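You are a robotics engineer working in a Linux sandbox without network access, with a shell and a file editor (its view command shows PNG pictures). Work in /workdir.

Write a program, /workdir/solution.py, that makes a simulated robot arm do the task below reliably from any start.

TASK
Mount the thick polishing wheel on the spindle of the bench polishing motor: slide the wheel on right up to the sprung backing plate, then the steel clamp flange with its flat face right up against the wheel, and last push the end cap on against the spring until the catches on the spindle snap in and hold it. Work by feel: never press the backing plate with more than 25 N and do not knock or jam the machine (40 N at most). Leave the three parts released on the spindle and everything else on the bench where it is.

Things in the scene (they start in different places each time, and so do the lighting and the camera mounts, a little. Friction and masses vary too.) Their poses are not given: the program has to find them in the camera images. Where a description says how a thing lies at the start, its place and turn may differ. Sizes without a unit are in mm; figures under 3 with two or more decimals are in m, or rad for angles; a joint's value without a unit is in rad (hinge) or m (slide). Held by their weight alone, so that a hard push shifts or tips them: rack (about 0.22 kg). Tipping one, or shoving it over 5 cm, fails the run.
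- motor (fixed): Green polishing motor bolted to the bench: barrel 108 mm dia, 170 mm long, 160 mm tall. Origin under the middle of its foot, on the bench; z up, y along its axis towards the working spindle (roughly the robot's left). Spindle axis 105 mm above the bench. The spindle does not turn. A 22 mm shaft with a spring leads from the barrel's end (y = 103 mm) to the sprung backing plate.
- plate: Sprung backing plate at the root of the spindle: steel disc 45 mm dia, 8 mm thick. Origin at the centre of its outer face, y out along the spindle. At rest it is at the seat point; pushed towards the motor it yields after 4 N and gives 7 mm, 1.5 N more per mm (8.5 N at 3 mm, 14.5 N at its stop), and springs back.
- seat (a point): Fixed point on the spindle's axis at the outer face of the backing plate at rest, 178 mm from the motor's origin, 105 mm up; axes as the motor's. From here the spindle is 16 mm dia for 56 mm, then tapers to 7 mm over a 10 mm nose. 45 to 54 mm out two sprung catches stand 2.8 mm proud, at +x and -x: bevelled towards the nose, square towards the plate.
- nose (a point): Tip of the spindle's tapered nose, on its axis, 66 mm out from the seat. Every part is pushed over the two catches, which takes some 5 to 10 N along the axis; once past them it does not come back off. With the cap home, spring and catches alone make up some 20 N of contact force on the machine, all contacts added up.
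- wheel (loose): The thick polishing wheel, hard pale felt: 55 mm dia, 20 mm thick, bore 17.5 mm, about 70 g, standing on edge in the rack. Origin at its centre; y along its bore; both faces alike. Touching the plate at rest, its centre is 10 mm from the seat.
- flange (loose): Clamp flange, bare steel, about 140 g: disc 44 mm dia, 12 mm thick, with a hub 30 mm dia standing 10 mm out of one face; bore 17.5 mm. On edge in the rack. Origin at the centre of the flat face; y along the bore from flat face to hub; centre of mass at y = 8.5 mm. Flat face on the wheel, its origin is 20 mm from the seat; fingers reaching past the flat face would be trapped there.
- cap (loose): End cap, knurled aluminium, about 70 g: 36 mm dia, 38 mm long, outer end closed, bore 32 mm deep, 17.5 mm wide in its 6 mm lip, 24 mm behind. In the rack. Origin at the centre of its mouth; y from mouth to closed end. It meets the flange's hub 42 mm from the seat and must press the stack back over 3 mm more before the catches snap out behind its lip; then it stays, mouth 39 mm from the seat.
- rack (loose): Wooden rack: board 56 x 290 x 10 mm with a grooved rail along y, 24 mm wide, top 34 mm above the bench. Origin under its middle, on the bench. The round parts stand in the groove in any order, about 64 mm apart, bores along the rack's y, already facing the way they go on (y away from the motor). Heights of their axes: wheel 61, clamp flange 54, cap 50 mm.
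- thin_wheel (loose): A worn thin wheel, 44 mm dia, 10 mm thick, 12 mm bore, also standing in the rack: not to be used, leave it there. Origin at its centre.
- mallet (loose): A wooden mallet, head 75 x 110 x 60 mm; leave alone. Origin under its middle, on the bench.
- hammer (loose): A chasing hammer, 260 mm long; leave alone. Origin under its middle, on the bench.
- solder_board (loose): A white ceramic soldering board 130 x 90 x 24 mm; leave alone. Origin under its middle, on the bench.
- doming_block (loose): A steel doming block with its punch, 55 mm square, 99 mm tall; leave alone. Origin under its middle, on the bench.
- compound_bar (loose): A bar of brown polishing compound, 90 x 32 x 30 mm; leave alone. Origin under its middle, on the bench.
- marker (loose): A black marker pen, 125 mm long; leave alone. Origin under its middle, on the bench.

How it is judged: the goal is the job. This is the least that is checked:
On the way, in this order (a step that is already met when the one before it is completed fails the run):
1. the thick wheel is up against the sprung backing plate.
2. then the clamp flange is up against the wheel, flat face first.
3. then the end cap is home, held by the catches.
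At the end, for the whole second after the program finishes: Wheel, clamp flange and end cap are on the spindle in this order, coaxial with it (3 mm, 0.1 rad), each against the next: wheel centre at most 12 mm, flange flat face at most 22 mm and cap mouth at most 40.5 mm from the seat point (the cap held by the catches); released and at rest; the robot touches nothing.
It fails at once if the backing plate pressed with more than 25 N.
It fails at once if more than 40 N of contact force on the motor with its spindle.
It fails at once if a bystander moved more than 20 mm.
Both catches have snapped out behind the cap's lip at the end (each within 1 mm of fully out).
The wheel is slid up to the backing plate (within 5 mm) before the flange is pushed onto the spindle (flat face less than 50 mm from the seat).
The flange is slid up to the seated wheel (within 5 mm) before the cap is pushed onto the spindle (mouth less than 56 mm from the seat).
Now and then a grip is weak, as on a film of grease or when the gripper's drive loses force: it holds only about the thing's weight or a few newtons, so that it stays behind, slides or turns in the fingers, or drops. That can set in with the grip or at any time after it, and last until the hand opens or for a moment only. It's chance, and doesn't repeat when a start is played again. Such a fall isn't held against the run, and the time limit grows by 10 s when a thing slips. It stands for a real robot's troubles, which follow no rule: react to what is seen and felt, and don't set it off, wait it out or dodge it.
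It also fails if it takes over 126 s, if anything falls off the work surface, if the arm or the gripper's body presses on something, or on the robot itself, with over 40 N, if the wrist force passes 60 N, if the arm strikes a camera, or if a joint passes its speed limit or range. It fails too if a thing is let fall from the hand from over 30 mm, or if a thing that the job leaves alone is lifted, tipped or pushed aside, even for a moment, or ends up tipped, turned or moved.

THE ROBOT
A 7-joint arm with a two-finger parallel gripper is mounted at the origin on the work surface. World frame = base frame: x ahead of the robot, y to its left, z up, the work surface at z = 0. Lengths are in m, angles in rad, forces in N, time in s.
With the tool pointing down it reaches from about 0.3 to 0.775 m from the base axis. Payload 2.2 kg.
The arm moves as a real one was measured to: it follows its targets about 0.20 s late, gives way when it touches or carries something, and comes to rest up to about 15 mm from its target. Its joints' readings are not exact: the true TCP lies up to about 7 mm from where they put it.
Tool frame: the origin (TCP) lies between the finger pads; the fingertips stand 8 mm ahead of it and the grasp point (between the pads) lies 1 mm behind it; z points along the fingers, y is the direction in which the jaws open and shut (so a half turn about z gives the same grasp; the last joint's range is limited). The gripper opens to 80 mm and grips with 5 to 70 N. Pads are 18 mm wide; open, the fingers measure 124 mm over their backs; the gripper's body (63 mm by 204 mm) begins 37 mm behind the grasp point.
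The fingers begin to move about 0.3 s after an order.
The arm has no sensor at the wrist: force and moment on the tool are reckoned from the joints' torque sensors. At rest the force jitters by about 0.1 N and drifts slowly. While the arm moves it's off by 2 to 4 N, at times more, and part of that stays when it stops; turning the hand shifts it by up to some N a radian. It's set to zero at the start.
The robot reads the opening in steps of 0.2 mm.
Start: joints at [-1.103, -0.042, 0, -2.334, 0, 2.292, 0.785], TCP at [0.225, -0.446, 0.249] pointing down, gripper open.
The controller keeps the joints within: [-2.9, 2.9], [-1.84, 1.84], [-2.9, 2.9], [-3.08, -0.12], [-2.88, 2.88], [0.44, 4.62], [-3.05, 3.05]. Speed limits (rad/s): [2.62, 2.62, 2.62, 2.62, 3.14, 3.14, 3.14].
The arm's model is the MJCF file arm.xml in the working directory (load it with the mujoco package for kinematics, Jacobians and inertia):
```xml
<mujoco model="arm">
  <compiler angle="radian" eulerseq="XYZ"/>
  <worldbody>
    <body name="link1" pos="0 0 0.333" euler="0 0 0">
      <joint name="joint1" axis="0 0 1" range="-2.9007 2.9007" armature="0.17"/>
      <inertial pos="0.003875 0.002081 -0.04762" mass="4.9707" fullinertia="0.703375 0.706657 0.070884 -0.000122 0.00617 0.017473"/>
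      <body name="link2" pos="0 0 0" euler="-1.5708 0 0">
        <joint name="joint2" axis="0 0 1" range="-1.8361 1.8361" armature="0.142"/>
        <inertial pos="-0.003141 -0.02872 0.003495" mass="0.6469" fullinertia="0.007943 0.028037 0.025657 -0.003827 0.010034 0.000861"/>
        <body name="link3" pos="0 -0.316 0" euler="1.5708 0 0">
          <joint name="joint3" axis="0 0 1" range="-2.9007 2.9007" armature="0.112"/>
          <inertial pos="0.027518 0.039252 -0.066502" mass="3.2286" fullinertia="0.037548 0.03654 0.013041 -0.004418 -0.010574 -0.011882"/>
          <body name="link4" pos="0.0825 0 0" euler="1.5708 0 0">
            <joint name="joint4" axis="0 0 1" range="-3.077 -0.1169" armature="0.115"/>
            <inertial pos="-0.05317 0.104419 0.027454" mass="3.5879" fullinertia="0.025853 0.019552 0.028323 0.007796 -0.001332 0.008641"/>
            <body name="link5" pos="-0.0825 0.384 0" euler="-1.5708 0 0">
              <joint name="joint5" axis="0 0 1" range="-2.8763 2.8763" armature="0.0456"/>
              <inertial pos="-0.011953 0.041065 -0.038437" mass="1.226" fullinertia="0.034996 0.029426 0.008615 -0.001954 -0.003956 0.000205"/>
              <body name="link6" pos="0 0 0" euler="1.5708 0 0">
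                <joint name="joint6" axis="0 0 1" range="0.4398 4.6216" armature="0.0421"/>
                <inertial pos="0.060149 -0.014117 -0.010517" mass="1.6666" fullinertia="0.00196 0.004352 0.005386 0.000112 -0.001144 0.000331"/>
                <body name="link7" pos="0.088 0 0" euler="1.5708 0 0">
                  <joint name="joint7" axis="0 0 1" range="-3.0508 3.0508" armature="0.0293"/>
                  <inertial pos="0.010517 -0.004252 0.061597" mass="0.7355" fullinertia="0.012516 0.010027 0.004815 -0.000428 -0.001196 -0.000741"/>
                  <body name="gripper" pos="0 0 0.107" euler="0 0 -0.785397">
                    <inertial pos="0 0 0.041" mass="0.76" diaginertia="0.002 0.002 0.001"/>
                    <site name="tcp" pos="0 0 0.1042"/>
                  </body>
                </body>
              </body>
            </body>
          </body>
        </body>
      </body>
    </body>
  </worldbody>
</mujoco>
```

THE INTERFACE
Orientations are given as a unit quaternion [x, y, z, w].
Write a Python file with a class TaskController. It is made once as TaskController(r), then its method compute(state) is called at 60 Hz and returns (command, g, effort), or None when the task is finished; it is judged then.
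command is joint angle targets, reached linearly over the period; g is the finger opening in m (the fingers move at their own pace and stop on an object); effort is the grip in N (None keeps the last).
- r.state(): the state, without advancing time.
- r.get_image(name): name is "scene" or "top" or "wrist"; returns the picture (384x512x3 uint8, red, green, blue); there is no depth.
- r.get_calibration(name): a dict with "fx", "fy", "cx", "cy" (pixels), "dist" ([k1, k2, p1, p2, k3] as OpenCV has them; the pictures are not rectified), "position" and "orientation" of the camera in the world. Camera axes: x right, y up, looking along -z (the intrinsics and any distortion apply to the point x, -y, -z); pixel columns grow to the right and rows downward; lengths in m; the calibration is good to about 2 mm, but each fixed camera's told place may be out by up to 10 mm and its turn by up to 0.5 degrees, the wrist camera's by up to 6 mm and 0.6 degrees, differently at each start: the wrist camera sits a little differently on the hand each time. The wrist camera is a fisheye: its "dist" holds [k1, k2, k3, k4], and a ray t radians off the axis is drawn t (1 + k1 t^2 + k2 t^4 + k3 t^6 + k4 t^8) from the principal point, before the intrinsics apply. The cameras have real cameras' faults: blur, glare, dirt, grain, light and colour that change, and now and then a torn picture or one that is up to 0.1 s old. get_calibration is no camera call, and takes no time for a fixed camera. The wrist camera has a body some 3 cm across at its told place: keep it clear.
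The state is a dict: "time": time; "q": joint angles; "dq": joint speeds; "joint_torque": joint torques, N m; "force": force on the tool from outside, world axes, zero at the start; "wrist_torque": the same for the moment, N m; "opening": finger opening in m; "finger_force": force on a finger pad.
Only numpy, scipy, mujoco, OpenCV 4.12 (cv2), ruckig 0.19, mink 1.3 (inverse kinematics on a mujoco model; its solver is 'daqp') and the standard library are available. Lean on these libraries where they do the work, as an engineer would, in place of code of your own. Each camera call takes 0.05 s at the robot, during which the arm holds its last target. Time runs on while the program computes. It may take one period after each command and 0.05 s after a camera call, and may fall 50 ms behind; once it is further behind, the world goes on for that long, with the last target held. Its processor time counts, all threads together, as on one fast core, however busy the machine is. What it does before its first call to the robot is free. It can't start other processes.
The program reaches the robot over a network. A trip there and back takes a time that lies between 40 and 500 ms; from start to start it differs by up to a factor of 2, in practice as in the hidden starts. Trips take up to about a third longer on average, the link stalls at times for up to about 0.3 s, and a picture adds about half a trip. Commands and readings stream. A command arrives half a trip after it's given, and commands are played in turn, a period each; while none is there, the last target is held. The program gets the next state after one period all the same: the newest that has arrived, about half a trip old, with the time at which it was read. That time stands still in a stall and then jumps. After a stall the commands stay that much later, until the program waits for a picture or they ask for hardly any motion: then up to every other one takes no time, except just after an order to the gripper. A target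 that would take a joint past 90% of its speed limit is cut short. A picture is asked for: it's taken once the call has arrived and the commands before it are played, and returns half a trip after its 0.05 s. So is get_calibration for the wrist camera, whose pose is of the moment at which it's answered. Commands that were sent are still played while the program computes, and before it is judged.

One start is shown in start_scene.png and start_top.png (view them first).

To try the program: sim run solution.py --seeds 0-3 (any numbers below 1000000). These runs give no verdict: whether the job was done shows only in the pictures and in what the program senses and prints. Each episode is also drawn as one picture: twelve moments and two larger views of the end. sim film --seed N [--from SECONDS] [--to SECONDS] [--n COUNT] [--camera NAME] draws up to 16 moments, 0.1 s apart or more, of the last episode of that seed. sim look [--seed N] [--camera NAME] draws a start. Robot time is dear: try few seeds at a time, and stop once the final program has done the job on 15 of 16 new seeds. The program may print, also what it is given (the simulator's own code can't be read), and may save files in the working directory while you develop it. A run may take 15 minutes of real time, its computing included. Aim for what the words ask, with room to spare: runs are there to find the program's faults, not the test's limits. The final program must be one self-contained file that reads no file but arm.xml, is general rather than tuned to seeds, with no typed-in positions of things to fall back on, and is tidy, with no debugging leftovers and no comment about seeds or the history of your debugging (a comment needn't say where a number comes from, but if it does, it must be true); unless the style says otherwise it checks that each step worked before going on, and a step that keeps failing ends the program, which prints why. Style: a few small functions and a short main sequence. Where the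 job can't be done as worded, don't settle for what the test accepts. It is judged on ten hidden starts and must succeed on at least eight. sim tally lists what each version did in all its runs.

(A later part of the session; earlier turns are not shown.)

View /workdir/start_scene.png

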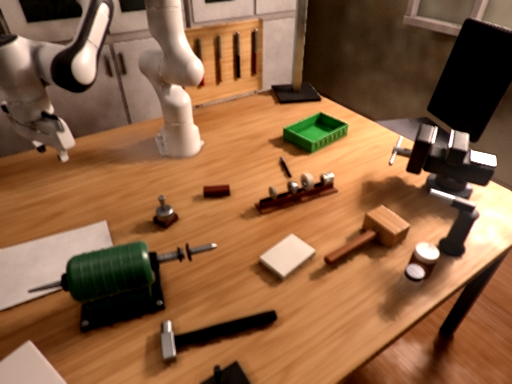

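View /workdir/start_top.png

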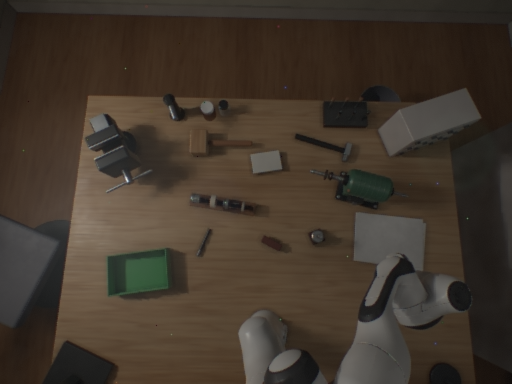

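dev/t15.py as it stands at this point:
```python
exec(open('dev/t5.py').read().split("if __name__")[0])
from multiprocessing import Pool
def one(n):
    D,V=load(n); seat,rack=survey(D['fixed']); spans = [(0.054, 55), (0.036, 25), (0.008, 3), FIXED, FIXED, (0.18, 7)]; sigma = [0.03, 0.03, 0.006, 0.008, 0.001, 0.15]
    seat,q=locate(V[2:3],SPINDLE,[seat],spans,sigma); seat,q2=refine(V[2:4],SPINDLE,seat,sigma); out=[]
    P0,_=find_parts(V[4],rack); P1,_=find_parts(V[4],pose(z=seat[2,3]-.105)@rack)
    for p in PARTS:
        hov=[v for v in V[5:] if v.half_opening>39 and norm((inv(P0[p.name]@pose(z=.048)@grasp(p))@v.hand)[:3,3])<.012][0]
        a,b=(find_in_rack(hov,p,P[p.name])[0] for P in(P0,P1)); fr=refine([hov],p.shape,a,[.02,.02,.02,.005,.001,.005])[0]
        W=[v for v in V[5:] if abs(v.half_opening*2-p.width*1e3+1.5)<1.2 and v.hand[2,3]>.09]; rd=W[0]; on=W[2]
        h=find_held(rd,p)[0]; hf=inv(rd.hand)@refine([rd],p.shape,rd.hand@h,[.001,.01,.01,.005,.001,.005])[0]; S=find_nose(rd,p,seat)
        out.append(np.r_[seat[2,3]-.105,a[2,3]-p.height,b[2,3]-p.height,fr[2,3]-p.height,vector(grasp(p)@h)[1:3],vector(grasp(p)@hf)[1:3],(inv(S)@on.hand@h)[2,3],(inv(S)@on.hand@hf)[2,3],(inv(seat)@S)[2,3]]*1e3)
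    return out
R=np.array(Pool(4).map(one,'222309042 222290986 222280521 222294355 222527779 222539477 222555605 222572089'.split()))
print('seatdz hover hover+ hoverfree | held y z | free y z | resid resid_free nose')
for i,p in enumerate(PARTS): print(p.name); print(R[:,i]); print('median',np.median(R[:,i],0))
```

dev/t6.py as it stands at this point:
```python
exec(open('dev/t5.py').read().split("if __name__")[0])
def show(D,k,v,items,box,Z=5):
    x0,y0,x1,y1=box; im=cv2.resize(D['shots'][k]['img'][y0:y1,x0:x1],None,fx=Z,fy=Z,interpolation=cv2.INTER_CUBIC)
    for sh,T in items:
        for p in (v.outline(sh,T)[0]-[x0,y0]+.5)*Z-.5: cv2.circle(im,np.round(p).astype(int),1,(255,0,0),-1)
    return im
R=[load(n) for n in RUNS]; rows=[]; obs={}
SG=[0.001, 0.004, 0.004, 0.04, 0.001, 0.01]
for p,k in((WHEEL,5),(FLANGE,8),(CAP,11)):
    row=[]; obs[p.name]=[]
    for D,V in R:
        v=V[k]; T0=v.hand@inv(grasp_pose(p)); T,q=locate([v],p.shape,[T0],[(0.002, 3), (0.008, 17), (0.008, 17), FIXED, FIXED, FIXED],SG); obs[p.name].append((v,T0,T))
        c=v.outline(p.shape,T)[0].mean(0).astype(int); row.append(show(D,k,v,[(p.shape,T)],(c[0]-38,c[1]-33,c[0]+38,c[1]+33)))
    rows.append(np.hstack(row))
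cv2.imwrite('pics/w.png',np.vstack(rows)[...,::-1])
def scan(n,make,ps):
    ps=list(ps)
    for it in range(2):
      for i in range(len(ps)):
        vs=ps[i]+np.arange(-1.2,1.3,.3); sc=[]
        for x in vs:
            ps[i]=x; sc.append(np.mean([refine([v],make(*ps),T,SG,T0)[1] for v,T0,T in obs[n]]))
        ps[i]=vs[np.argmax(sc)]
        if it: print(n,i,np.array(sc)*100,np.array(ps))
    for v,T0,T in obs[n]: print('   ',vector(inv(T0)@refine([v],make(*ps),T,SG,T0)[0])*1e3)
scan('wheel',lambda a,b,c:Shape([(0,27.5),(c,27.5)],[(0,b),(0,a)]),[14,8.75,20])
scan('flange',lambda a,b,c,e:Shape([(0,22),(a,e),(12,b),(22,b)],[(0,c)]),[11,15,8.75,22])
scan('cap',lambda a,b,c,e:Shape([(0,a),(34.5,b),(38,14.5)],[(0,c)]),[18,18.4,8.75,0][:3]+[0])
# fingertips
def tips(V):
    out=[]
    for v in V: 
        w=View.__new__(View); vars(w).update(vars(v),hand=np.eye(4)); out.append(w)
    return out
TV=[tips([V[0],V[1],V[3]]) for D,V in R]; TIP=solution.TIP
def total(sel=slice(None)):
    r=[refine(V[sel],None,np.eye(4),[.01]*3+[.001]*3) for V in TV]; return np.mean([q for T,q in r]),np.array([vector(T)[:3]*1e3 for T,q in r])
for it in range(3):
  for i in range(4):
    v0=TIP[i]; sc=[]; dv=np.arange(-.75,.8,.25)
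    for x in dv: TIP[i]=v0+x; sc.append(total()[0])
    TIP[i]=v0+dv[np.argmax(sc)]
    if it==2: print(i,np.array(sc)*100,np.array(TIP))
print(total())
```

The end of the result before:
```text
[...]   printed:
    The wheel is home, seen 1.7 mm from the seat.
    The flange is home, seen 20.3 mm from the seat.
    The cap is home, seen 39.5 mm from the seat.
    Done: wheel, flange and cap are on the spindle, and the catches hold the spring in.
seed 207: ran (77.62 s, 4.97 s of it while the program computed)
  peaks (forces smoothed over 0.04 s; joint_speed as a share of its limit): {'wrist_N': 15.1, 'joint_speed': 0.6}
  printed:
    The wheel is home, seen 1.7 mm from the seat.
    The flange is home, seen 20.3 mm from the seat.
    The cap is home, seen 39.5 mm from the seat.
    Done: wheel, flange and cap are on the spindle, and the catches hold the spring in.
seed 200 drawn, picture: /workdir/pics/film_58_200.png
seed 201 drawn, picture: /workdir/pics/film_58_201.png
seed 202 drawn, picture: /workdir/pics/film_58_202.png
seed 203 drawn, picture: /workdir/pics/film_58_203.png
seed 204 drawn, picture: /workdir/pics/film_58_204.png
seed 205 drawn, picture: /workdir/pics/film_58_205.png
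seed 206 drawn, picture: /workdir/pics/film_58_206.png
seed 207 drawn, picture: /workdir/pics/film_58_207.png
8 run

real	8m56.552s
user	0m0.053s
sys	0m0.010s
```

```bash
cd /workdir; cat > dev/t17.py <<'E'
src=open('dev/t6.py').read(); exec(src[:src.index("R=[load")])
ims=[]
for n in '222309042 222290986 222280521 222294355 222527779 222539477 222555605 222572089'.split():
    D,V=load(n); L=D['log']; seat,rack=survey(D['fixed']); spans = [(0.054, 55), (0.036, 25), (0.008, 3), FIXED, FIXED, (0.18, 7)]; sigma = [0.03, 0.03, 0.006, 0.008, 0.001, 0.15]
    seat,q=locate(V[2:3],SPINDLE,[seat],spans,sigma); seat,q2=refine(V[2:4],SPINDLE,seat,sigma)
    A=lambda k:np.array([l[k] for l in L]); y=(inv(seat)@A('hand'))[:,1,3]*1e3; yr=((A('x')[:,:3]-seat[:3,3])@seat[:3,1])*1e3; ff=A('finger_force'); F=A('force')@seat[:3,1]
    out=[]
    for i in np.nonzero((ff[:-1]>1)&(ff[1:]<=1)&(y[1:]<70))[0]:
        w=slice(i-130,i); k=y[w].argmin()+i-130; out.append('pushed %.1f (F %.0f) ref %+.1f at release %+.1f max %+.1f (F %.0f)'%(y[k],F[k],yr[i-12]-y[k],y[i]-y[k],y[k:i].max()-y[k],F[i-2]))
    print(n,' | '.join(out))
    k=[k for k,v in enumerate(V) if k>4 and abs((h:=(inv(seat)@v.hand)[:3,3])[0])<.01 and h[2]>.035 and h[1]<.13][0]
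    c=V[k].outline(Shape(PLATE[1:],[]),seat)[0].mean(0).astype(int); ims.append(show(D,k,V[k],[],(c[0]-32,c[1]-20,c[0]+32,c[1]+35),Z=7))
cv2.imwrite('pics/w.png',np.vstack([np.hstack(ims[:4]),np.hstack(ims[4:])])[...,::-1])
E
OMP_NUM_THREADS=1 python dev/t17.py
```

View /workdir/pics/w.png

```text
222309042 pushed 8.4 (F 9) ref -1.0 at release +3.9 max +3.7 (F -1) | pushed 30.1 (F 10) ref -1.0 at release +4.1 max +4.2 (F 0) | pushed 54.1 (F 17) ref -1.0 at release +4.5 max +4.5 (F -1)
222290986 pushed 9.4 (F 11) ref -1.0 at release +2.9 max +3.0 (F 1) | pushed 31.7 (F 10) ref -1.0 at release +3.3 max +3.6 (F 2) | pushed 54.1 (F 17) ref -1.0 at release +4.8 max +4.8 (F 1)
222280521 pushed 9.3 (F 8) ref -1.0 at release +3.1 max +3.1 (F 0) | pushed 29.9 (F 11) ref -1.0 at release +3.1 max +3.3 (F -0) | pushed 54.4 (F 18) ref -1.0 at release +4.6 max +4.6 (F 1)
222294355 pushed 9.1 (F 9) ref -1.0 at release +2.8 max +3.0 (F -1) | pushed 30.9 (F 9) ref -1.0 at release +3.1 max +3.3 (F -1) | pushed 53.5 (F 16) ref -1.0 at release +4.4 max +4.4 (F -0)
222527779 pushed 9.1 (F 7) ref -1.0 at release +3.9 max +3.9 (F -2) | pushed 30.2 (F 10) ref -1.0 at release +3.4 max +3.4 (F -1) | pushed 54.7 (F 14) ref -1.0 at release +4.7 max +4.8 (F -1)
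222539477 pushed 9.4 (F 8) ref -1.0 at release +3.1 max +3.1 (F -2) | pushed 31.0 (F 8) ref -1.0 at release +3.5 max +3.6 (F -1) | pushed 54.5 (F 14) ref -1.0 at release +4.6 max +4.6 (F -1)
222555605 pushed 9.1 (F 6) ref -1.0 at release +3.4 max +3.4 (F -2) | pushed 30.8 (F 8) ref -1.0 at release +3.1 max +3.1 (F -0) | pushed 54.3 (F 17) ref -1.0 at release +4.6 max +4.6 (F -1)
222572089 pushed 7.5 (F 10) ref -1.0 at release +2.8 max +2.9 (F 1) | pushed 28.9 (F 11) ref -1.0 at release +3.1 max +3.3 (F 2) | pushed 53.2 (F 18) ref -1.0 at release +4.9 max +4.9 (F 2)
```

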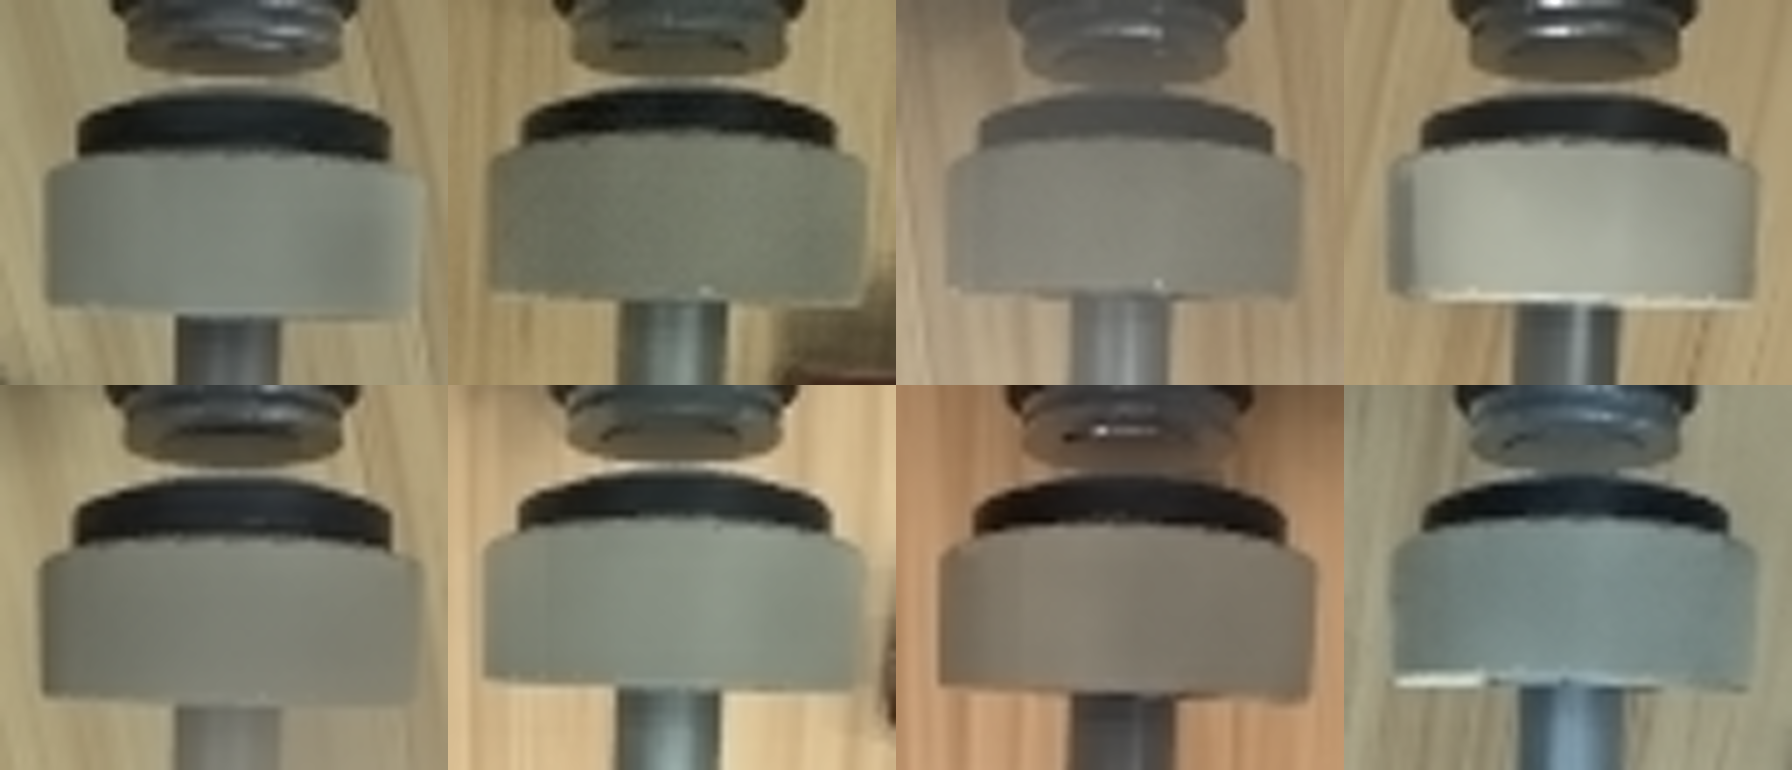

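```bash
cd /workdir && cat -n solution.py
```

```text
     1	"""Mount the polishing wheel, the clamp flange and the end cap on the motor's spindle.
     2	
     3	The fixed cameras find the motor and the rack roughly. The wrist camera, calibrated on the
     4	fingertips, fits outlines to the spindle and to the parts, in the rack and in the hand. The arm
     5	is a spring, so a push is bounded by how far its target may run ahead of the hand.
     6	Poses are 4x4 matrices; a round thing's frame has y along its axis, away from the motor.
     7	"""
     8	import itertools
     9	from collections import deque, namedtuple
    10	
    11	import cv2
    12	import mink
    13	import mujoco
    14	import numpy as np
    15	import ruckig
    16	from numpy.linalg import inv, norm
    17	from scipy.ndimage import maximum_filter1d
    18	from scipy.spatial.transform import Rotation
    19	
    20	cv2.setNumThreads(1)
    21	MM, DT = 1e-3, 1 / 60
    22	
    23	# Corners (y, radius) of the profile and of rings on the faces, in mm from the face that leads.
    24	Shape = namedtuple("Shape", "profile rings")
    25	# height: of the axis in the rack; origin, grip: y of the part's origin and of the pads' middle;
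    26	# touch, home: depth (seat to leading face) on meeting the stack and when mounted; press: seating force.
    27	Part = namedtuple("Part", "name shape width height origin grip weight touch home press", defaults=[None] * 5)
    28	WHEEL = Part("wheel", Shape([(0, 27.5), (20, 27.5)], [(y, r) for y in (0, 20) for r in (8.75, 14)]),
    29	             0.055, 0.061, 0.010, 0.011, 0.7, 0.0, 0.0, 7.5)
    30	FLANGE = Part("flange", Shape([(0, 22), (12, 22), (12, 15), (22, 15)], [(0, 9.5), (22, 8.75)]),
    31	              0.044, 0.054, 0.0, 0.0128, 1.4, 0.020, 0.020, 8.5)
    32	CAP = Part("cap", Shape([(0, 17.9), (34.5, 18.3), (38, 14.5)], [(0, 9)]),
    33	           0.036, 0.050, 0.0, 0.019, 0.7, 0.042, 0.039, 15)
    34	THIN = Part("thin wheel", Shape([(0, 22), (10, 22)], [(0, 6), (10, 6)]), 0.044, 0.054, 0.005)
    35	PARTS = WHEEL, FLANGE, CAP
    36	SHAFT = 8
    37	COLLAR = [(-28, 17), (-20, 17), (-20, 0)]
    38	PLATE = [(-4.5, 0), (-4.5, 22.5), (0, 22.5)]
    39	TAPER = [(56, SHAFT), (66.5, 3.3)]
    40	SPINDLE = Shape(COLLAR + PLATE + [(0, SHAFT)] + TAPER, [])
    41	NOSE, PAST_CATCHES = 0.066, 0.0445
    42	OPEN, GRIP_FORCE, MOST_PUSH = 0.08, 60, 16
    43	SQUEEZE = 0.004  # the fingers close only this far past a part's width, so they cannot pinch the machine
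    44	AIM_LOW = 0.0015  # the spindle lies about this much lower, against a held part, than the wrist camera reads
    45	TRAVEL_HEIGHT, SLIP, TRIES = 0.128, 0.0035, 4
    46	
    47	
    48	class Failure(Exception):
    49	    """A step that kept failing."""
    50	
    51	
    52	# ---------------------------------------------------------------- geometry
    53	
    54	def pose(x=0.0, y=0.0, z=0.0, rx=0.0, ry=0.0, rz=0.0):
    55	    T = np.eye(4)
    56	    T[:3, :3], T[:3, 3] = Rotation.from_rotvec([rx, ry, rz]).as_matrix(), (x, y, z)
    57	    return T
    58	
    59	
    60	def vector(T):
    61	    return np.r_[T[:3, 3], Rotation.from_matrix(T[:3, :3]).as_rotvec()]
    62	
    63	
    64	def apply(T, points):
    65	    return points @ T[:3, :3].T + T[:3, 3]
    66	
    67	
    68	def grid(*spans):
    69	    """All combinations of n values between -r and r, for each (r, n)."""
    70	    return np.array(list(itertools.product(*[np.linspace(-r, r, n) for r, n in spans])))
    71	
    72	
    73	# The hand pointing down, jaws across the y axis and the camera on the motor's side.
    74	DOWN = pose(rx=np.pi) @ pose(rz=np.pi / 2)
    75	FIXED = (0, 1)
    76	
    77	
    78	def grasp(part):
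    79	    """The hand in the part's frame."""
    80	    return pose(y=part.grip) @ DOWN
    81	
    82	
    83	# ---------------------------------------------------------------- cameras
    84	
    85	def camera_pose(cal):
    86	    """The camera in the world, with x right, y down and z ahead."""
    87	    return pose(*cal["position"], *Rotation.from_quat(cal["orientation"]).as_rotvec()) @ pose(rx=np.pi)
    88	
    89	
    90	def project(cal, points):
    91	    K = np.array([[cal["fx"], 0, cal["cx"]], [0, cal["fy"], cal["cy"]], [0, 0, 1]])
    92	    lens = cv2.fisheye if len(cal["dist"]) == 4 else cv2
    93	    uv = lens.projectPoints(points.reshape(1, -1, 3), np.zeros(3), np.zeros(3), K, np.array(cal["dist"]))[0]
    94	    return uv.reshape(*points.shape[:-1], 2)
    95	
    96	
    97	def sample(image, uv):
    98	    return cv2.remap(image, uv.astype("f4"), None, cv2.INTER_LINEAR, borderMode=cv2.BORDER_REPLICATE)
    99	
   100	
   101	CELL = 0.004
   102	BENCH = np.stack(np.meshgrid(np.arange(0.2, 0.9, CELL), np.arange(-0.65, 0.65, CELL), indexing="ij"), -1)
   103	
   104	
   105	def plan_view(image, cal, z):
   106	    """Log colours of the plane at height z, and the same relative to their surroundings, as R, G, B maps."""
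   107	    points = np.dstack([BENCH, np.full(BENCH.shape[:2], z)])
   108	    view = sample(cv2.GaussianBlur(image, (0, 0), 0.8), project(cal, apply(inv(camera_pose(cal)), points)))
   109	    colour, around = (np.log(v.transpose(2, 0, 1) + np.float32(8)) for v in (view, cv2.medianBlur(view, 51)))
   110	    return colour, colour - around
   111	
   112	
   113	def find_bar(evidence, width, length, pieces, allowed):
   114	    """Score and pose of the rectangle that stands out best in a plan view, all along its length."""
   115	    rows, cols = evidence.shape
   116	    step = length / pieces / CELL
   117	    piece, across = round(step) | 1, round(width / CELL - 1) | 1
   118	    side, end = round(width / 2 / CELL + 3.5), round(length / 2 / CELL + 3)
   119	    found = []
   120	    for yaw in np.arange(-0.7, 0.71, 0.035):
   121	        M = cv2.getRotationMatrix2D((cols / 2, rows / 2), -np.degrees(yaw), 1) + [[0, 0, 0], [0, 0, 80]]
   122	        turned = cv2.warpAffine(evidence, M, (cols, rows + 160))
   123	        inside, rim, tip = (cv2.blur(turned, size) for size in ((piece, across), (piece, 5), (5, across)))
   124	        contrast = inside - (np.roll(rim, side, 0) + np.roll(rim, -side, 0)) / 2
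   125	        along = [np.roll(contrast, round((k - (pieces - 1) / 2) * step), 1) for k in range(pieces)]
   126	        score = (np.min(along, 0) + np.mean(along, 0)) / 2 - 0.15 * (np.roll(tip, end, 1) + np.roll(tip, -end, 1))
   127	        score = cv2.warpAffine(score, M, (cols, rows), flags=cv2.INTER_LINEAR | cv2.WARP_INVERSE_MAP) * allowed
   128	        found.append((score.max(), pose(*BENCH.reshape(-1, 2)[score.argmax()], rz=yaw)))
   129	    return max(found, key=lambda f: f[0])
   130	
   131	
   132	def survey(pictures):
   133	    """Rough poses of the seat and the rack, from a green barrel and a dark red board with grey things on it."""
   134	    maps = []
   135	    for image, cal in pictures:
   136	        (R, G, _), _ = plan_view(image, cal, 0.105)
   137	        green = np.clip((G - R + 0.05) / 0.25, 0, 1)
   138	        (R, G, _), (_, light, _) = plan_view(image, cal, 0.015)
   139	        red = np.clip(-light / 0.6, 0, 1) * np.clip(0.6 + (R - G - np.median(R - G)) / 0.3, 0, 1)
   140	        _, (R, light, B) = plan_view(image, cal, 0.055)
   141	        maps.append((green, red, np.clip((B - R - 0.08) / 0.25, 0, 1) * np.clip(1.75 + light / 0.4, 0, 1)))
   142	    green, red, grey = np.mean(maps, axis=0)
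   143	    near_both = np.minimum(cv2.blur(red, (15, 9)) / 0.2, 1) * np.minimum(0.4 + cv2.blur(grey, (31, 13)) / 0.15, 1)
   144	    reach = norm(BENCH, axis=2) < 0.74
   145	    room_ahead = norm(BENCH + [0, 0.35], axis=2) < 0.74
   146	    motor_score, motor = find_bar(green, 0.108, 0.170, 2, reach & room_ahead)
   147	    past_nose = (BENCH - motor[:2, 3]) @ motor[:2, 1] > 0.33
   148	    rack_score, rack = find_bar(np.minimum(red + grey, 1) * near_both, 0.056, 0.290, 6, reach & past_nose)
   149	    if min(motor_score, rack_score) < 0.1:
   150	        raise Failure("the fixed cameras do not show the motor and the rack")
   151	    return motor @ pose(y=0.178, z=0.105), rack
   152	
   153	
   154	# ---------------------------------------------------------------- outlines in the wrist camera
   155	
   156	def segment(a, b, step=1.5):
   157	    a, b = np.array(a, float), np.array(b, float)
   158	    n = max(2, int(norm(b - a) / step))
   159	    return a + np.outer((np.arange(n) + 0.5) / n, b - a), np.tile((b - a) / norm(b - a), (n, 1))
   160	
   161	
   162	def round_edges(shape, eye):
   163	    """Points (mm) and tangents of a round shape's rims and flanks as seen from the eye."""
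   164	    edges = []
   165	    for y, r in [corner for corner in shape.profile if corner[1] != SHAFT] + shape.rings:
   166	        a = np.linspace(0, 2 * np.pi, int(3 * r), endpoint=False)
   167	        edges.append((np.c_[r * np.cos(a), y + 0 * a, r * np.sin(a)], np.c_[-np.sin(a), 0 * a, np.cos(a)]))
   168	    for (y0, r0), (y1, r1) in zip(shape.profile, shape.profile[1:]):
   169	        graze = (r0 + (r1 - r0) / (y1 - y0) * (eye[1] - y0)) / np.hypot(eye[0], eye[2]) if y1 > y0 + 0.6 and r0 else 1
   170	        if abs(graze) < 1:
   171	            for a in np.arctan2(eye[2], eye[0]) + np.array([1, -1]) * np.arccos(graze):
   172	                edges.append(segment([r0 * np.cos(a), y0, r0 * np.sin(a)], [r1 * np.cos(a), y1, r1 * np.sin(a)]))
   173	    points, tangents = map(np.vstack, zip(*edges))
   174	    sight = (eye - points) / norm(eye - points, axis=1, keepdims=True)
   175	    x, y, z = (points + sight * np.geomspace(1.5, 70, 16)[:, None, None]).T
   176	    seen = (np.hypot(x, z) > np.interp(y, *np.transpose(shape.profile), 0, 0) - 0.15).all(1)
   177	    return points[seen], tangents[seen]
   178	
   179	
   180	def fingertip_edges(half_opening):
   181	    """Points (mm, tool frame) and tangents of the black fingertips' clear edges."""
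   182	    w, inner, outer, root, tip = 8.2, 0.2, 10.2, -8.3, 8
   183	    edges = []
   184	    for side in (1, -1):
   185	        a, b = side * (half_opening + inner), side * (half_opening + outer)
   186	        ends = [((w, a, tip), (w, b, tip)), ((w, b, root), (w, b, tip)), ((-w, a, root), (-w, b, root)),
   187	                ((w, a, tip), (w - 5, a, tip)), ((-w, a, root), (-w, a, root + 7))]
   188	        edges += [segment(*pair, step=1) for pair in ends]
   189	    return map(np.vstack, zip(*edges))
   190	
   191	
   192	def behind_hand(points, eye, half_opening):
   193	    """Which points (mm, tool frame) the fingers or the gripper's body hide."""
   194	    h = half_opening
   195	    finger = np.array([[[-10, h - 0.5, -11], [10, h + 15, 9]], [[-11, h + 8, -40], [11, h + 27, -9]]])
   196	    boxes = np.vstack([finger, finger * [1, -1, 1], [[[-33, -102, -100], [11, 102, -37]]]])
   197	    t = (boxes[:, :, None] - points) / (eye - points)
   198	    return (np.maximum(t.min(1).max(2), 0) < np.minimum(t.max(1).min(2), 1)).any(0)
   199	
   200	
   201	class View:
   202	    """A wrist picture with the hand's pose; the shape None stands for the fingertips, posed in the tool frame."""
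   203	
   204	    def __init__(self, image, cal, hand, mount, opening):
   205	        self.cal, self.hand, self.mount, self.half_opening = cal, hand, mount, opening / 2 / MM
   206	        R, G, B = cv2.split(image.astype("f4") / np.float32(np.median(image[60:260, 150:360]) + 1))
   207	        self.colour = cv2.GaussianBlur(np.dstack([(R + G + B) / 3, R - B, R - G]), (0, 0), 0.7)
   208	        gx, gy = (cv2.Sobel(self.colour, -1, *d, scale=1 / 8) for d in ((1, 0), (0, 1)))
   209	        self.tensor = np.dstack([np.einsum("ijk,ijk->ij", *g) for g in ((gx, gx), (gx, gy), (gy, gy))])
   210	
   211	    def outline(self, shape, T):
   212	        """Pixels, normals, Jacobians by pose, and weights of the visible edges of a shape at T."""
   213	        in_tool = T if shape is None else inv(self.hand) @ T
   214	        in_camera = inv(self.mount) @ in_tool
   215	        if shape is None:
   216	            points, tangents = fingertip_edges(self.half_opening)
   217	        else:
   218	            points, tangents = round_edges(shape, inv(in_camera)[:3, 3] / MM)
   219	            seen = ~behind_hand(apply(in_tool, points * MM) / MM, self.mount[:3, 3] / MM, self.half_opening)
   220	            seen[:1] = True  # never an empty outline
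   221	            points, tangents = points[seen], tangents[seen]
   222	        points = points * MM
   223	        uv = project(self.cal, apply(in_camera, points[:, None] + np.eye(4, 3, -1) * 1e-5))
   224	        shift = (uv[:, 1:] - uv[:, :1]) / 1e-5
   225	        along = np.einsum("nk,nkj->nj", tangents, shift)
   226	        length = norm(along, axis=1)
   227	        jacobian = np.concatenate([shift, np.cross(points[:, :, None], shift, axis=1)], 1)
   228	        return uv[:, 0], along[:, ::-1] * [1, -1] / length[:, None], jacobian, length / length.max()
   229	
   230	    def match(self, shape, T, steps=np.zeros((1, 6))):
   231	        """How well (0 to 1) the picture's edges follow the outline, for each small step from T."""
   232	        uv, normal, jacobian, weight = self.outline(shape, T)
   233	        S = sample(self.tensor, uv + np.tensordot(steps, jacobian, (1, 1)))
   234	        a, b = normal.T.astype("f4")
   235	        across = abs(S[..., 0] * a * a + 2 * S[..., 1] * a * b + S[..., 2] * b * b)
   236	        edge = np.maximum(np.sqrt(across) - np.sqrt(abs(S[..., 0] + S[..., 2] - across)), 0)
   237	        return edge / (edge + 0.04) @ weight / max(weight.sum(), 10)
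   238	
   239	    def edge_equations(self, shape, T, spread):
   240	        """Normal equations that pull the outline onto the edges within about spread pixels."""
   241	        uv, normal, jacobian, weight = self.outline(shape, T)
   242	        s = np.arange(-4.5, 4.6, 0.25)
   243	        colours = sample(self.colour, uv[:, None] + s[:, None] * normal[:, None])
   244	        edge, s = norm(colours[:, 4:] - colours[:, :-4], axis=2), s[3:-3]
   245	        before, here, after = edge[:, :-2], edge[:, 1:-1], edge[:, 2:]
   246	        merit = (here >= before) * (here > after) * here / (here + 0.1) * np.exp(-0.5 * (s / spread) ** 2)
   247	        place = s + 0.125 * (after - before) / np.maximum(2 * here - before - after, 1e-6)
   248	        best = np.arange(len(uv)), merit.argmax(1)
   249	        A = np.einsum("nkj,nj->nk", jacobian, normal)
   250	        weighted = A.T * merit[best] * weight
   251	        return weighted @ A, weighted @ place[best]
   252	
   253	
   254	def refine(views, shape, T, sigma, prior=None):
   255	    """Fit a shape's pose to the edges, sigma being the trust in the prior; returns pose and match."""
   256	    prior = T if prior is None else prior
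   257	    trust = np.diag(1 / np.square(sigma))
   258	    for spread in (2, 1.5, 1, 1, 0.7, 0.7):
   259	        H, g = map(sum, zip(*[view.edge_equations(shape, T, spread) for view in views]))
   260	        T = T @ pose(*np.linalg.solve(H + trust, g + trust @ vector(inv(T) @ prior)))
< truncated lines 261-394 >
...	        self.fixed_pictures = [(robot.get_image(c), robot.get_calibration(c)) for c in ("top", "scene")]
   395	        self.cal = robot.get_calibration("wrist")
   396	        self.trip = min((robot.state()["time"] - self.state["time"]) / 3.8, 0.5)  # those calls take about 3.8 trips
   397	        self.mount = inv(self.hand) @ camera_pose(self.cal)
   398	
   399	    def read(self, state):
   400	        self.state = state
   401	        self.actual.update(state["q"])
   402	        self.hand = self.actual.get_transform_frame_to_world("tcp", "site").as_matrix()
   403	        self.history.append((state["time"], self.hand[:3, 3]))
   404	
   405	    def still(self, duration):
   406	        recent = [p for t, p in self.history if t >= self.state["time"] - duration]
   407	        return len(recent) > 3 and np.ptp(recent, axis=0).max() < 0.3 * MM
   408	
   409	    def aim(self, x):
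   410	        """Set the joint command for the pose x, with friction and weight fed forward."""
   411	        previous, self.x = self.target.q, x
   412	        last_joint = 0.75 * np.pi + np.arctan2(x[1], x[0]) - x[5]
   413	        swivel = -np.clip((last_joint - 2.45) / 1.05, 0, 1.1)  # keeps the last joint off its limit
   414	        self.tasks[0].set_target(mink.SE3.from_matrix(pose(*x) @ DOWN))
   415	        self.tasks[1].set_target(np.eye(7)[2] * swivel)
   416	        for _ in range(2):
   417	            self.target.integrate_inplace(mink.solve_ik(self.target, self.tasks, DT, "daqp", 1e-8, limits=[]), DT)
   418	        self.sliding = np.clip(self.sliding + (self.target.q - previous) / 0.001, -1, 1)
   419	        J = np.kron(np.eye(2), (pose(*x) @ DOWN)[:3, :3]) @ self.target.get_frame_jacobian("tcp", "site")
   420	        give = inv(self.JOINT_GAIN + J.T @ self.TOOL_GAIN @ J)
   421	        torque = self.FRICTION * self.sliding + self.TORQUE_BIAS + J[2] * (self.HAND_LOAD + self.load)
   422	        self.command = np.clip(self.target.q + give @ torque, *self.limits)
   423	        self.compliance = J[:3] @ give @ J[:3].T
   424	
   425	    def wait(self, duration):
   426	        for _ in range(round(duration / DT)):
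   427	            yield
   428	
   429	    def move(self, *poses, speed=0.38):
   430	        """Go through the poses, rounding the corners."""
   431	        planner, now, step = ruckig.Ruckig(6, DT), ruckig.InputParameter(6), ruckig.OutputParameter(6)
   432	        now.current_position, now.synchronization = self.x, ruckig.Synchronization.Phase
   433	        now.max_velocity, now.max_acceleration, now.max_jerk = np.repeat([[speed, 1], [1, 3], [3.5, 12]], 3, axis=1)
   434	        for i, T in enumerate(poses):
   435	            now.target_position = goal = vector(T @ inv(DOWN))
   436	            working = True
   437	            while working and (i == len(poses) - 1 or norm(goal[:3] - self.x[:3]) > 0.012):
   438	                working = planner.update(now, step) == ruckig.Result.Working
   439	                step.pass_to_input(now)
   440	                self.aim(np.array(step.new_position))
   441	                yield
   442	
   443	    def settle(self):
   444	        yield from self.wait(self.trip + 0.3)
   445	        for _ in range(90):
   446	            if self.still(0.12):
   447	                break
   448	            yield
   449	
   450	    def reach(self, T, slack=0.002):
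   451	        """Move to a free pose, to within slack along y and tighter across; urge on joints that stick."""
   452	        yield from self.move(T, speed=0.1)
   453	        for gain in (0, 0.7, 0.7):
   454	            yield from self.settle()
   455	            error = (T - self.hand)[:3, 3]
   456	            if (abs(error) < (0.0018, slack, 0.0018)).all():
   457	                return
   458	            self.sliding = np.clip((self.target.q - self.state["q"]) / 0.001, -1, 1)
   459	            self.aim(self.x + np.r_[gain * error, 0, 0, 0])
   460	        yield from self.settle()
   461	        if norm((T - self.hand)[:3, 3]) > 0.006:
   462	            raise Failure("the arm does not reach its target")
   463	
   464	    def fingers(self, opening):
   465	        self.opening = opening
   466	        yield from self.wait(self.trip + 0.3)
   467	        for _ in range(45):
   468	            if abs(self.state["opening"] - opening) < MM or (opening < OPEN and self.firm()):
   469	                break
   470	            yield
   471	
   472	    def firm(self):
   473	        return self.state["finger_force"] > 0.8 * GRIP_FORCE
   474	
   475	    def look(self, pause=0.55):
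   476	        yield from self.wait(pause)
   477	        for _ in range(3):
   478	            image = self.robot.get_image("wrist")
   479	            self.read(self.robot.state())
   480	            if abs(self.state["dq"]).max() < 0.015:
   481	                break
   482	        self.view = View(image, self.cal, self.hand, self.mount, self.state["opening"])
   483	        return self.view
   484	
   485	    def push(self, T, axis, force=0):
   486	        """Run the target along the axis to T, and beyond by what presses with `force`, unless it is felt to jam."""
   487	        give = axis @ self.compliance @ axis
   488	        goal = T[:3, 3] @ axis + force * give
   489	        unloaded = self.state["force"] @ axis + (self.x[:3] - self.hand[:3, 3]) @ axis / give
   490	        jammed = 0
   491	        while (target := self.x[:3] @ axis) < goal - 0.1 * MM and jammed < self.trip + 0.6:
   492	            step = min(0.03 * DT, goal - target, self.hand[:3, 3] @ axis + MOST_PUSH * give - target)
   493	            if step > 0.02 * MM and unloaded - self.state["force"] @ axis < MOST_PUSH + 4:
   494	                self.aim(self.x + np.r_[step * axis, 0, 0, 0])
   495	                jammed = 0
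   496	            else:
   497	                jammed += DT
   498	            yield
   499	
   500	    def release(self):
   501	        """Take the load off the hand where it is, then open the fingers."""
   502	        yield from self.move(pose(*self.hand[:3, 3], *self.x[3:]) @ pose(y=-MM) @ DOWN, speed=0.06)
   503	        self.load = 0
   504	        yield from self.fingers(OPEN)
   505	
   506	
   507	# ---------------------------------------------------------------- the job
   508	
   509	def above(T, z):
   510	    return pose(z=max(z - T[2, 3], 0)) @ T
   511	
   512	
   513	def travel(arm, *poses):
   514	    yield from arm.move(above(pose(*arm.x) @ DOWN, TRAVEL_HEIGHT), above(poses[0], TRAVEL_HEIGHT), *poses)
   515	
   516	
   517	def see(arm, what, find, least=0.33):
   518	    """Take wrist pictures until find(view) matches well enough; returns what it found."""
   519	    for pause in (0.55, 0.1, 0.1):
   520	        found, match = find((yield from arm.look(pause)))
   521	        if match > least:
   522	            return found
   523	    raise Failure(f"the wrist camera does not show {what}")
   524	
   525	
   526	def find_spindle(arm, rough):
   527	    """Calibrate the wrist camera on the fingertips at two openings, then measure the seat from two places."""
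   528	    wide = yield from arm.look(0)
   529	    arm.opening = 0.03
   530	    over = rough @ pose(y=0.07, z=0.045) @ DOWN
   531	    yield from arm.move(above(over, 0.22), over)
   532	    tips = yield from see(arm, "the fingertips", lambda view: find_fingertips([wide, view]))
   533	    arm.opening, arm.mount = OPEN, inv(tips) @ arm.mount
   534	    spans = [(0.054, 55), (0.036, 25), (0.008, 3), FIXED, FIXED, (0.18, 7)]
   535	    sigma = [0.03, 0.03, 0.006, 0.008, 0.001, 0.15]
   536	    seat = yield from see(arm, "the spindle", lambda view: locate([view], SPINDLE, [rough], spans, sigma), 0.38)
   537	    first = arm.view
   538	    yield from arm.move(seat @ pose(y=0.105, z=0.005) @ DOWN, speed=0.15)
   539	    return (yield from see(arm, "the spindle", lambda view: refine([first, view], SPINDLE, seat, sigma), 0.38))
   540	
   541	
   542	def holding(arm, part):
   543	    """The part's pose in the hand, or None if the fingers are empty."""
   544	    def find(view):
   545	        return (None, 1) if arm.state["finger_force"] < 0.2 else find_held(view, part)
   546	
   547	    return (yield from see(arm, f"the {part.name} in the hand", find))
   548	
   549	
   550	def sound(arm, part, held):
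   551	    """Whether the fingers press the part and it sits between the pads as it was gripped."""
   552	    if held is None or not arm.firm():
   553	        return False
   554	    _, back, up, turn, _, skew = vector(grasp(part) @ held)
   555	    return max(abs(back), abs(up + turn * part.grip - MM)) < 4.5 * MM and max(abs(turn), abs(skew)) < 0.12
   556	
   557	
   558	def put_back(arm, part, place, held):
   559	    """Stand the part in the groove again, tilting the hand no more than keeps the camera clear."""
   560	    if held is not None:
   561	        turn = vector(grasp(part) @ held)[3]
   562	        left = turn - np.clip(turn, -0.45, 0.45)
   563	        centre = pose(y=part.grip)
   564	        yield from arm.move(place @ centre @ pose(z=0.002 + 0.02 * abs(left), rx=left) @ inv(held @ centre), speed=0.05)
   565	        yield from arm.settle()
   566	    arm.load = 0
   567	    yield from arm.fingers(OPEN)
   568	
   569	
   570	def pick(arm, part, place):
   571	    """Take the part just out of the groove with a sound grip; returns its place there."""
   572	    for _ in range(TRIES):
   573	        yield from travel(arm, place @ pose(z=0.048) @ grasp(part))
   574	        seen = yield from see(arm, f"the {part.name} in the rack", lambda view: find_in_rack(view, part, place))
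   575	        place = pose(*(seen - place)[:3, 3]) @ place
   576	        yield from arm.reach(seen @ grasp(part))
   577	        yield from arm.fingers(part.width - SQUEEZE)
   578	        arm.load = part.weight
   579	        yield from arm.move(seen @ pose(z=0.012) @ grasp(part), speed=0.05)
   580	        held = yield from holding(arm, part)
   581	        if sound(arm, part, held):
   582	            return place
   583	        print(f"The grip on the {part.name} failed on lifting: gripping it again.")
   584	        yield from put_back(arm, part, place, held)
   585	    raise Failure(f"the {part.name} keeps slipping out of the grip")
   586	
   587	
   588	def thread(arm, part, seat, held):
   589	    """Push the part over the catches in steps, watching for slip; backs off if it slips or sticks.
   590	
   591	    Returns its pose in the hand and whether it is now on the spindle.
   592	    """
   593	    yield from arm.reach(seat @ pose(y=NOSE + 0.007, z=-AIM_LOW) @ inv(held), 0.004)
   594	    for target in (0.040, 0.032, 0.025, 0.020):
   595	        yield from arm.push(seat @ pose(y=target) @ inv(held), -seat[:3, 1])
   596	        depth, _ = find_depth((yield from arm.look()), part, seat)
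   597	        slip = depth - (inv(seat) @ arm.hand @ held)[1, 3]
   598	        credible = slip > -4.5 * MM
   599	        if credible and depth < PAST_CATCHES:
   600	            return (held @ pose(y=slip) if slip > SLIP else held), True
   601	        if not credible or slip > SLIP or depth > NOSE - 0.01:
   602	            break
   603	    clear = seat @ pose(y=NOSE + 0.022) @ inv(held)
   604	    yield from arm.push(clear, seat[:3, 1])
   605	    held = yield from holding(arm, part)
   606	    return held, held is None or norm((clear - arm.hand)[:3, 3]) > 0.02
   607	
   608	
   609	def press_home(arm, part, seat, held):
   610	    """Press the part against the stack and let go; grip and press again while it is not seen to be home."""
   611	    for _ in range(TRIES):
   612	        if sound(arm, part, held):
   613	            yield from arm.push(seat @ pose(y=part.home) @ inv(held), -seat[:3, 1], part.press)
   614	            yield from arm.settle()
   615	        yield from arm.release()
   616	        yield from travel(arm, seat @ pose(y=0.09, z=0.045) @ DOWN)
   617	        depth = yield from see(arm, f"the {part.name} on the spindle", lambda view: find_depth(view, part, seat),
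   618	                               0.26 if part is CAP else 0.36)
   619	        if depth < part.home + 3.5 * MM and (part is not CAP or spring_squeeze(arm.view, seat) > 1.2 * MM):
   620	            print(f"The {part.name} is home, seen {depth / MM:.1f} mm from the seat.")
   621	            return
   622	        print(f"The {part.name} is not home: gripping it again.")
   623	        yield from arm.move(seat @ pose(y=depth, z=0.045) @ grasp(part))
   624	        yield from arm.reach(seat @ pose(y=depth) @ grasp(part))
   625	        yield from arm.fingers(part.width - SQUEEZE)
   626	        held = inv(arm.hand) @ seat @ pose(y=depth)
   627	    raise Failure(f"the {part.name} does not stay home")
   628	
   629	
   630	def mount(arm, part, place, seat):
   631	    """Fetch one part and mount it; a grip that fails on the way is renewed at the rack."""
   632	    for _ in range(TRIES):
   633	        place = yield from pick(arm, part, place)
   634	        yield from travel(arm, *(seat @ pose(y=NOSE + gap) @ grasp(part) for gap in (0.05, 0.022)))
   635	        held = yield from holding(arm, part)
   636	        if sound(arm, part, held):
   637	            seen = find_nose(arm.view, part, seat)
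   638	            held, on_spindle = yield from thread(arm, part, seen, held)
   639	            if on_spindle:
   640	                return (yield from press_home(arm, part, seen, held))
   641	        print(f"The {part.name} {'dropped' if held is None else 'slipped or stuck'}: back to the rack.")
   642	        if held is not None:
   643	            yield from travel(arm, place @ pose(z=0.035) @ grasp(part))
   644	            held = yield from holding(arm, part)
   645	        yield from put_back(arm, part, place, held)
   646	    raise Failure(f"the {part.name} does not go over the catches")
   647	
   648	
   649	def job(arm):
   650	    seat, rack = survey(arm.fixed_pictures)
   651	    seat = yield from find_spindle(arm, seat)
   652	    yield from travel(arm, rack @ pose(y=0.10, z=0.15) @ DOWN)
   653	    places = yield from see(arm, "the parts in the rack", lambda view: find_parts(view, rack), 0.36)
   654	    for part in PARTS:
   655	        yield from mount(arm, part, places[part.name], seat)
   656	    print("Done: wheel, flange and cap are on the spindle, and the catches hold the spring in.")
   657	
   658	
   659	class TaskController:
   660	    def __init__(self, robot):
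   661	        self.arm = Arm(robot)
   662	        self.steps = job(self.arm)
   663	
   664	    def compute(self, state):
   665	        self.arm.read(state)
   666	        try:
   667	            next(self.steps)
   668	        except StopIteration:
   669	            return None
   670	        except Failure as reason:
   671	            print("Stopped:", reason)
   672	            return None
   673	        return self.arm.command, self.arm.opening, GRIP_FORCE
```

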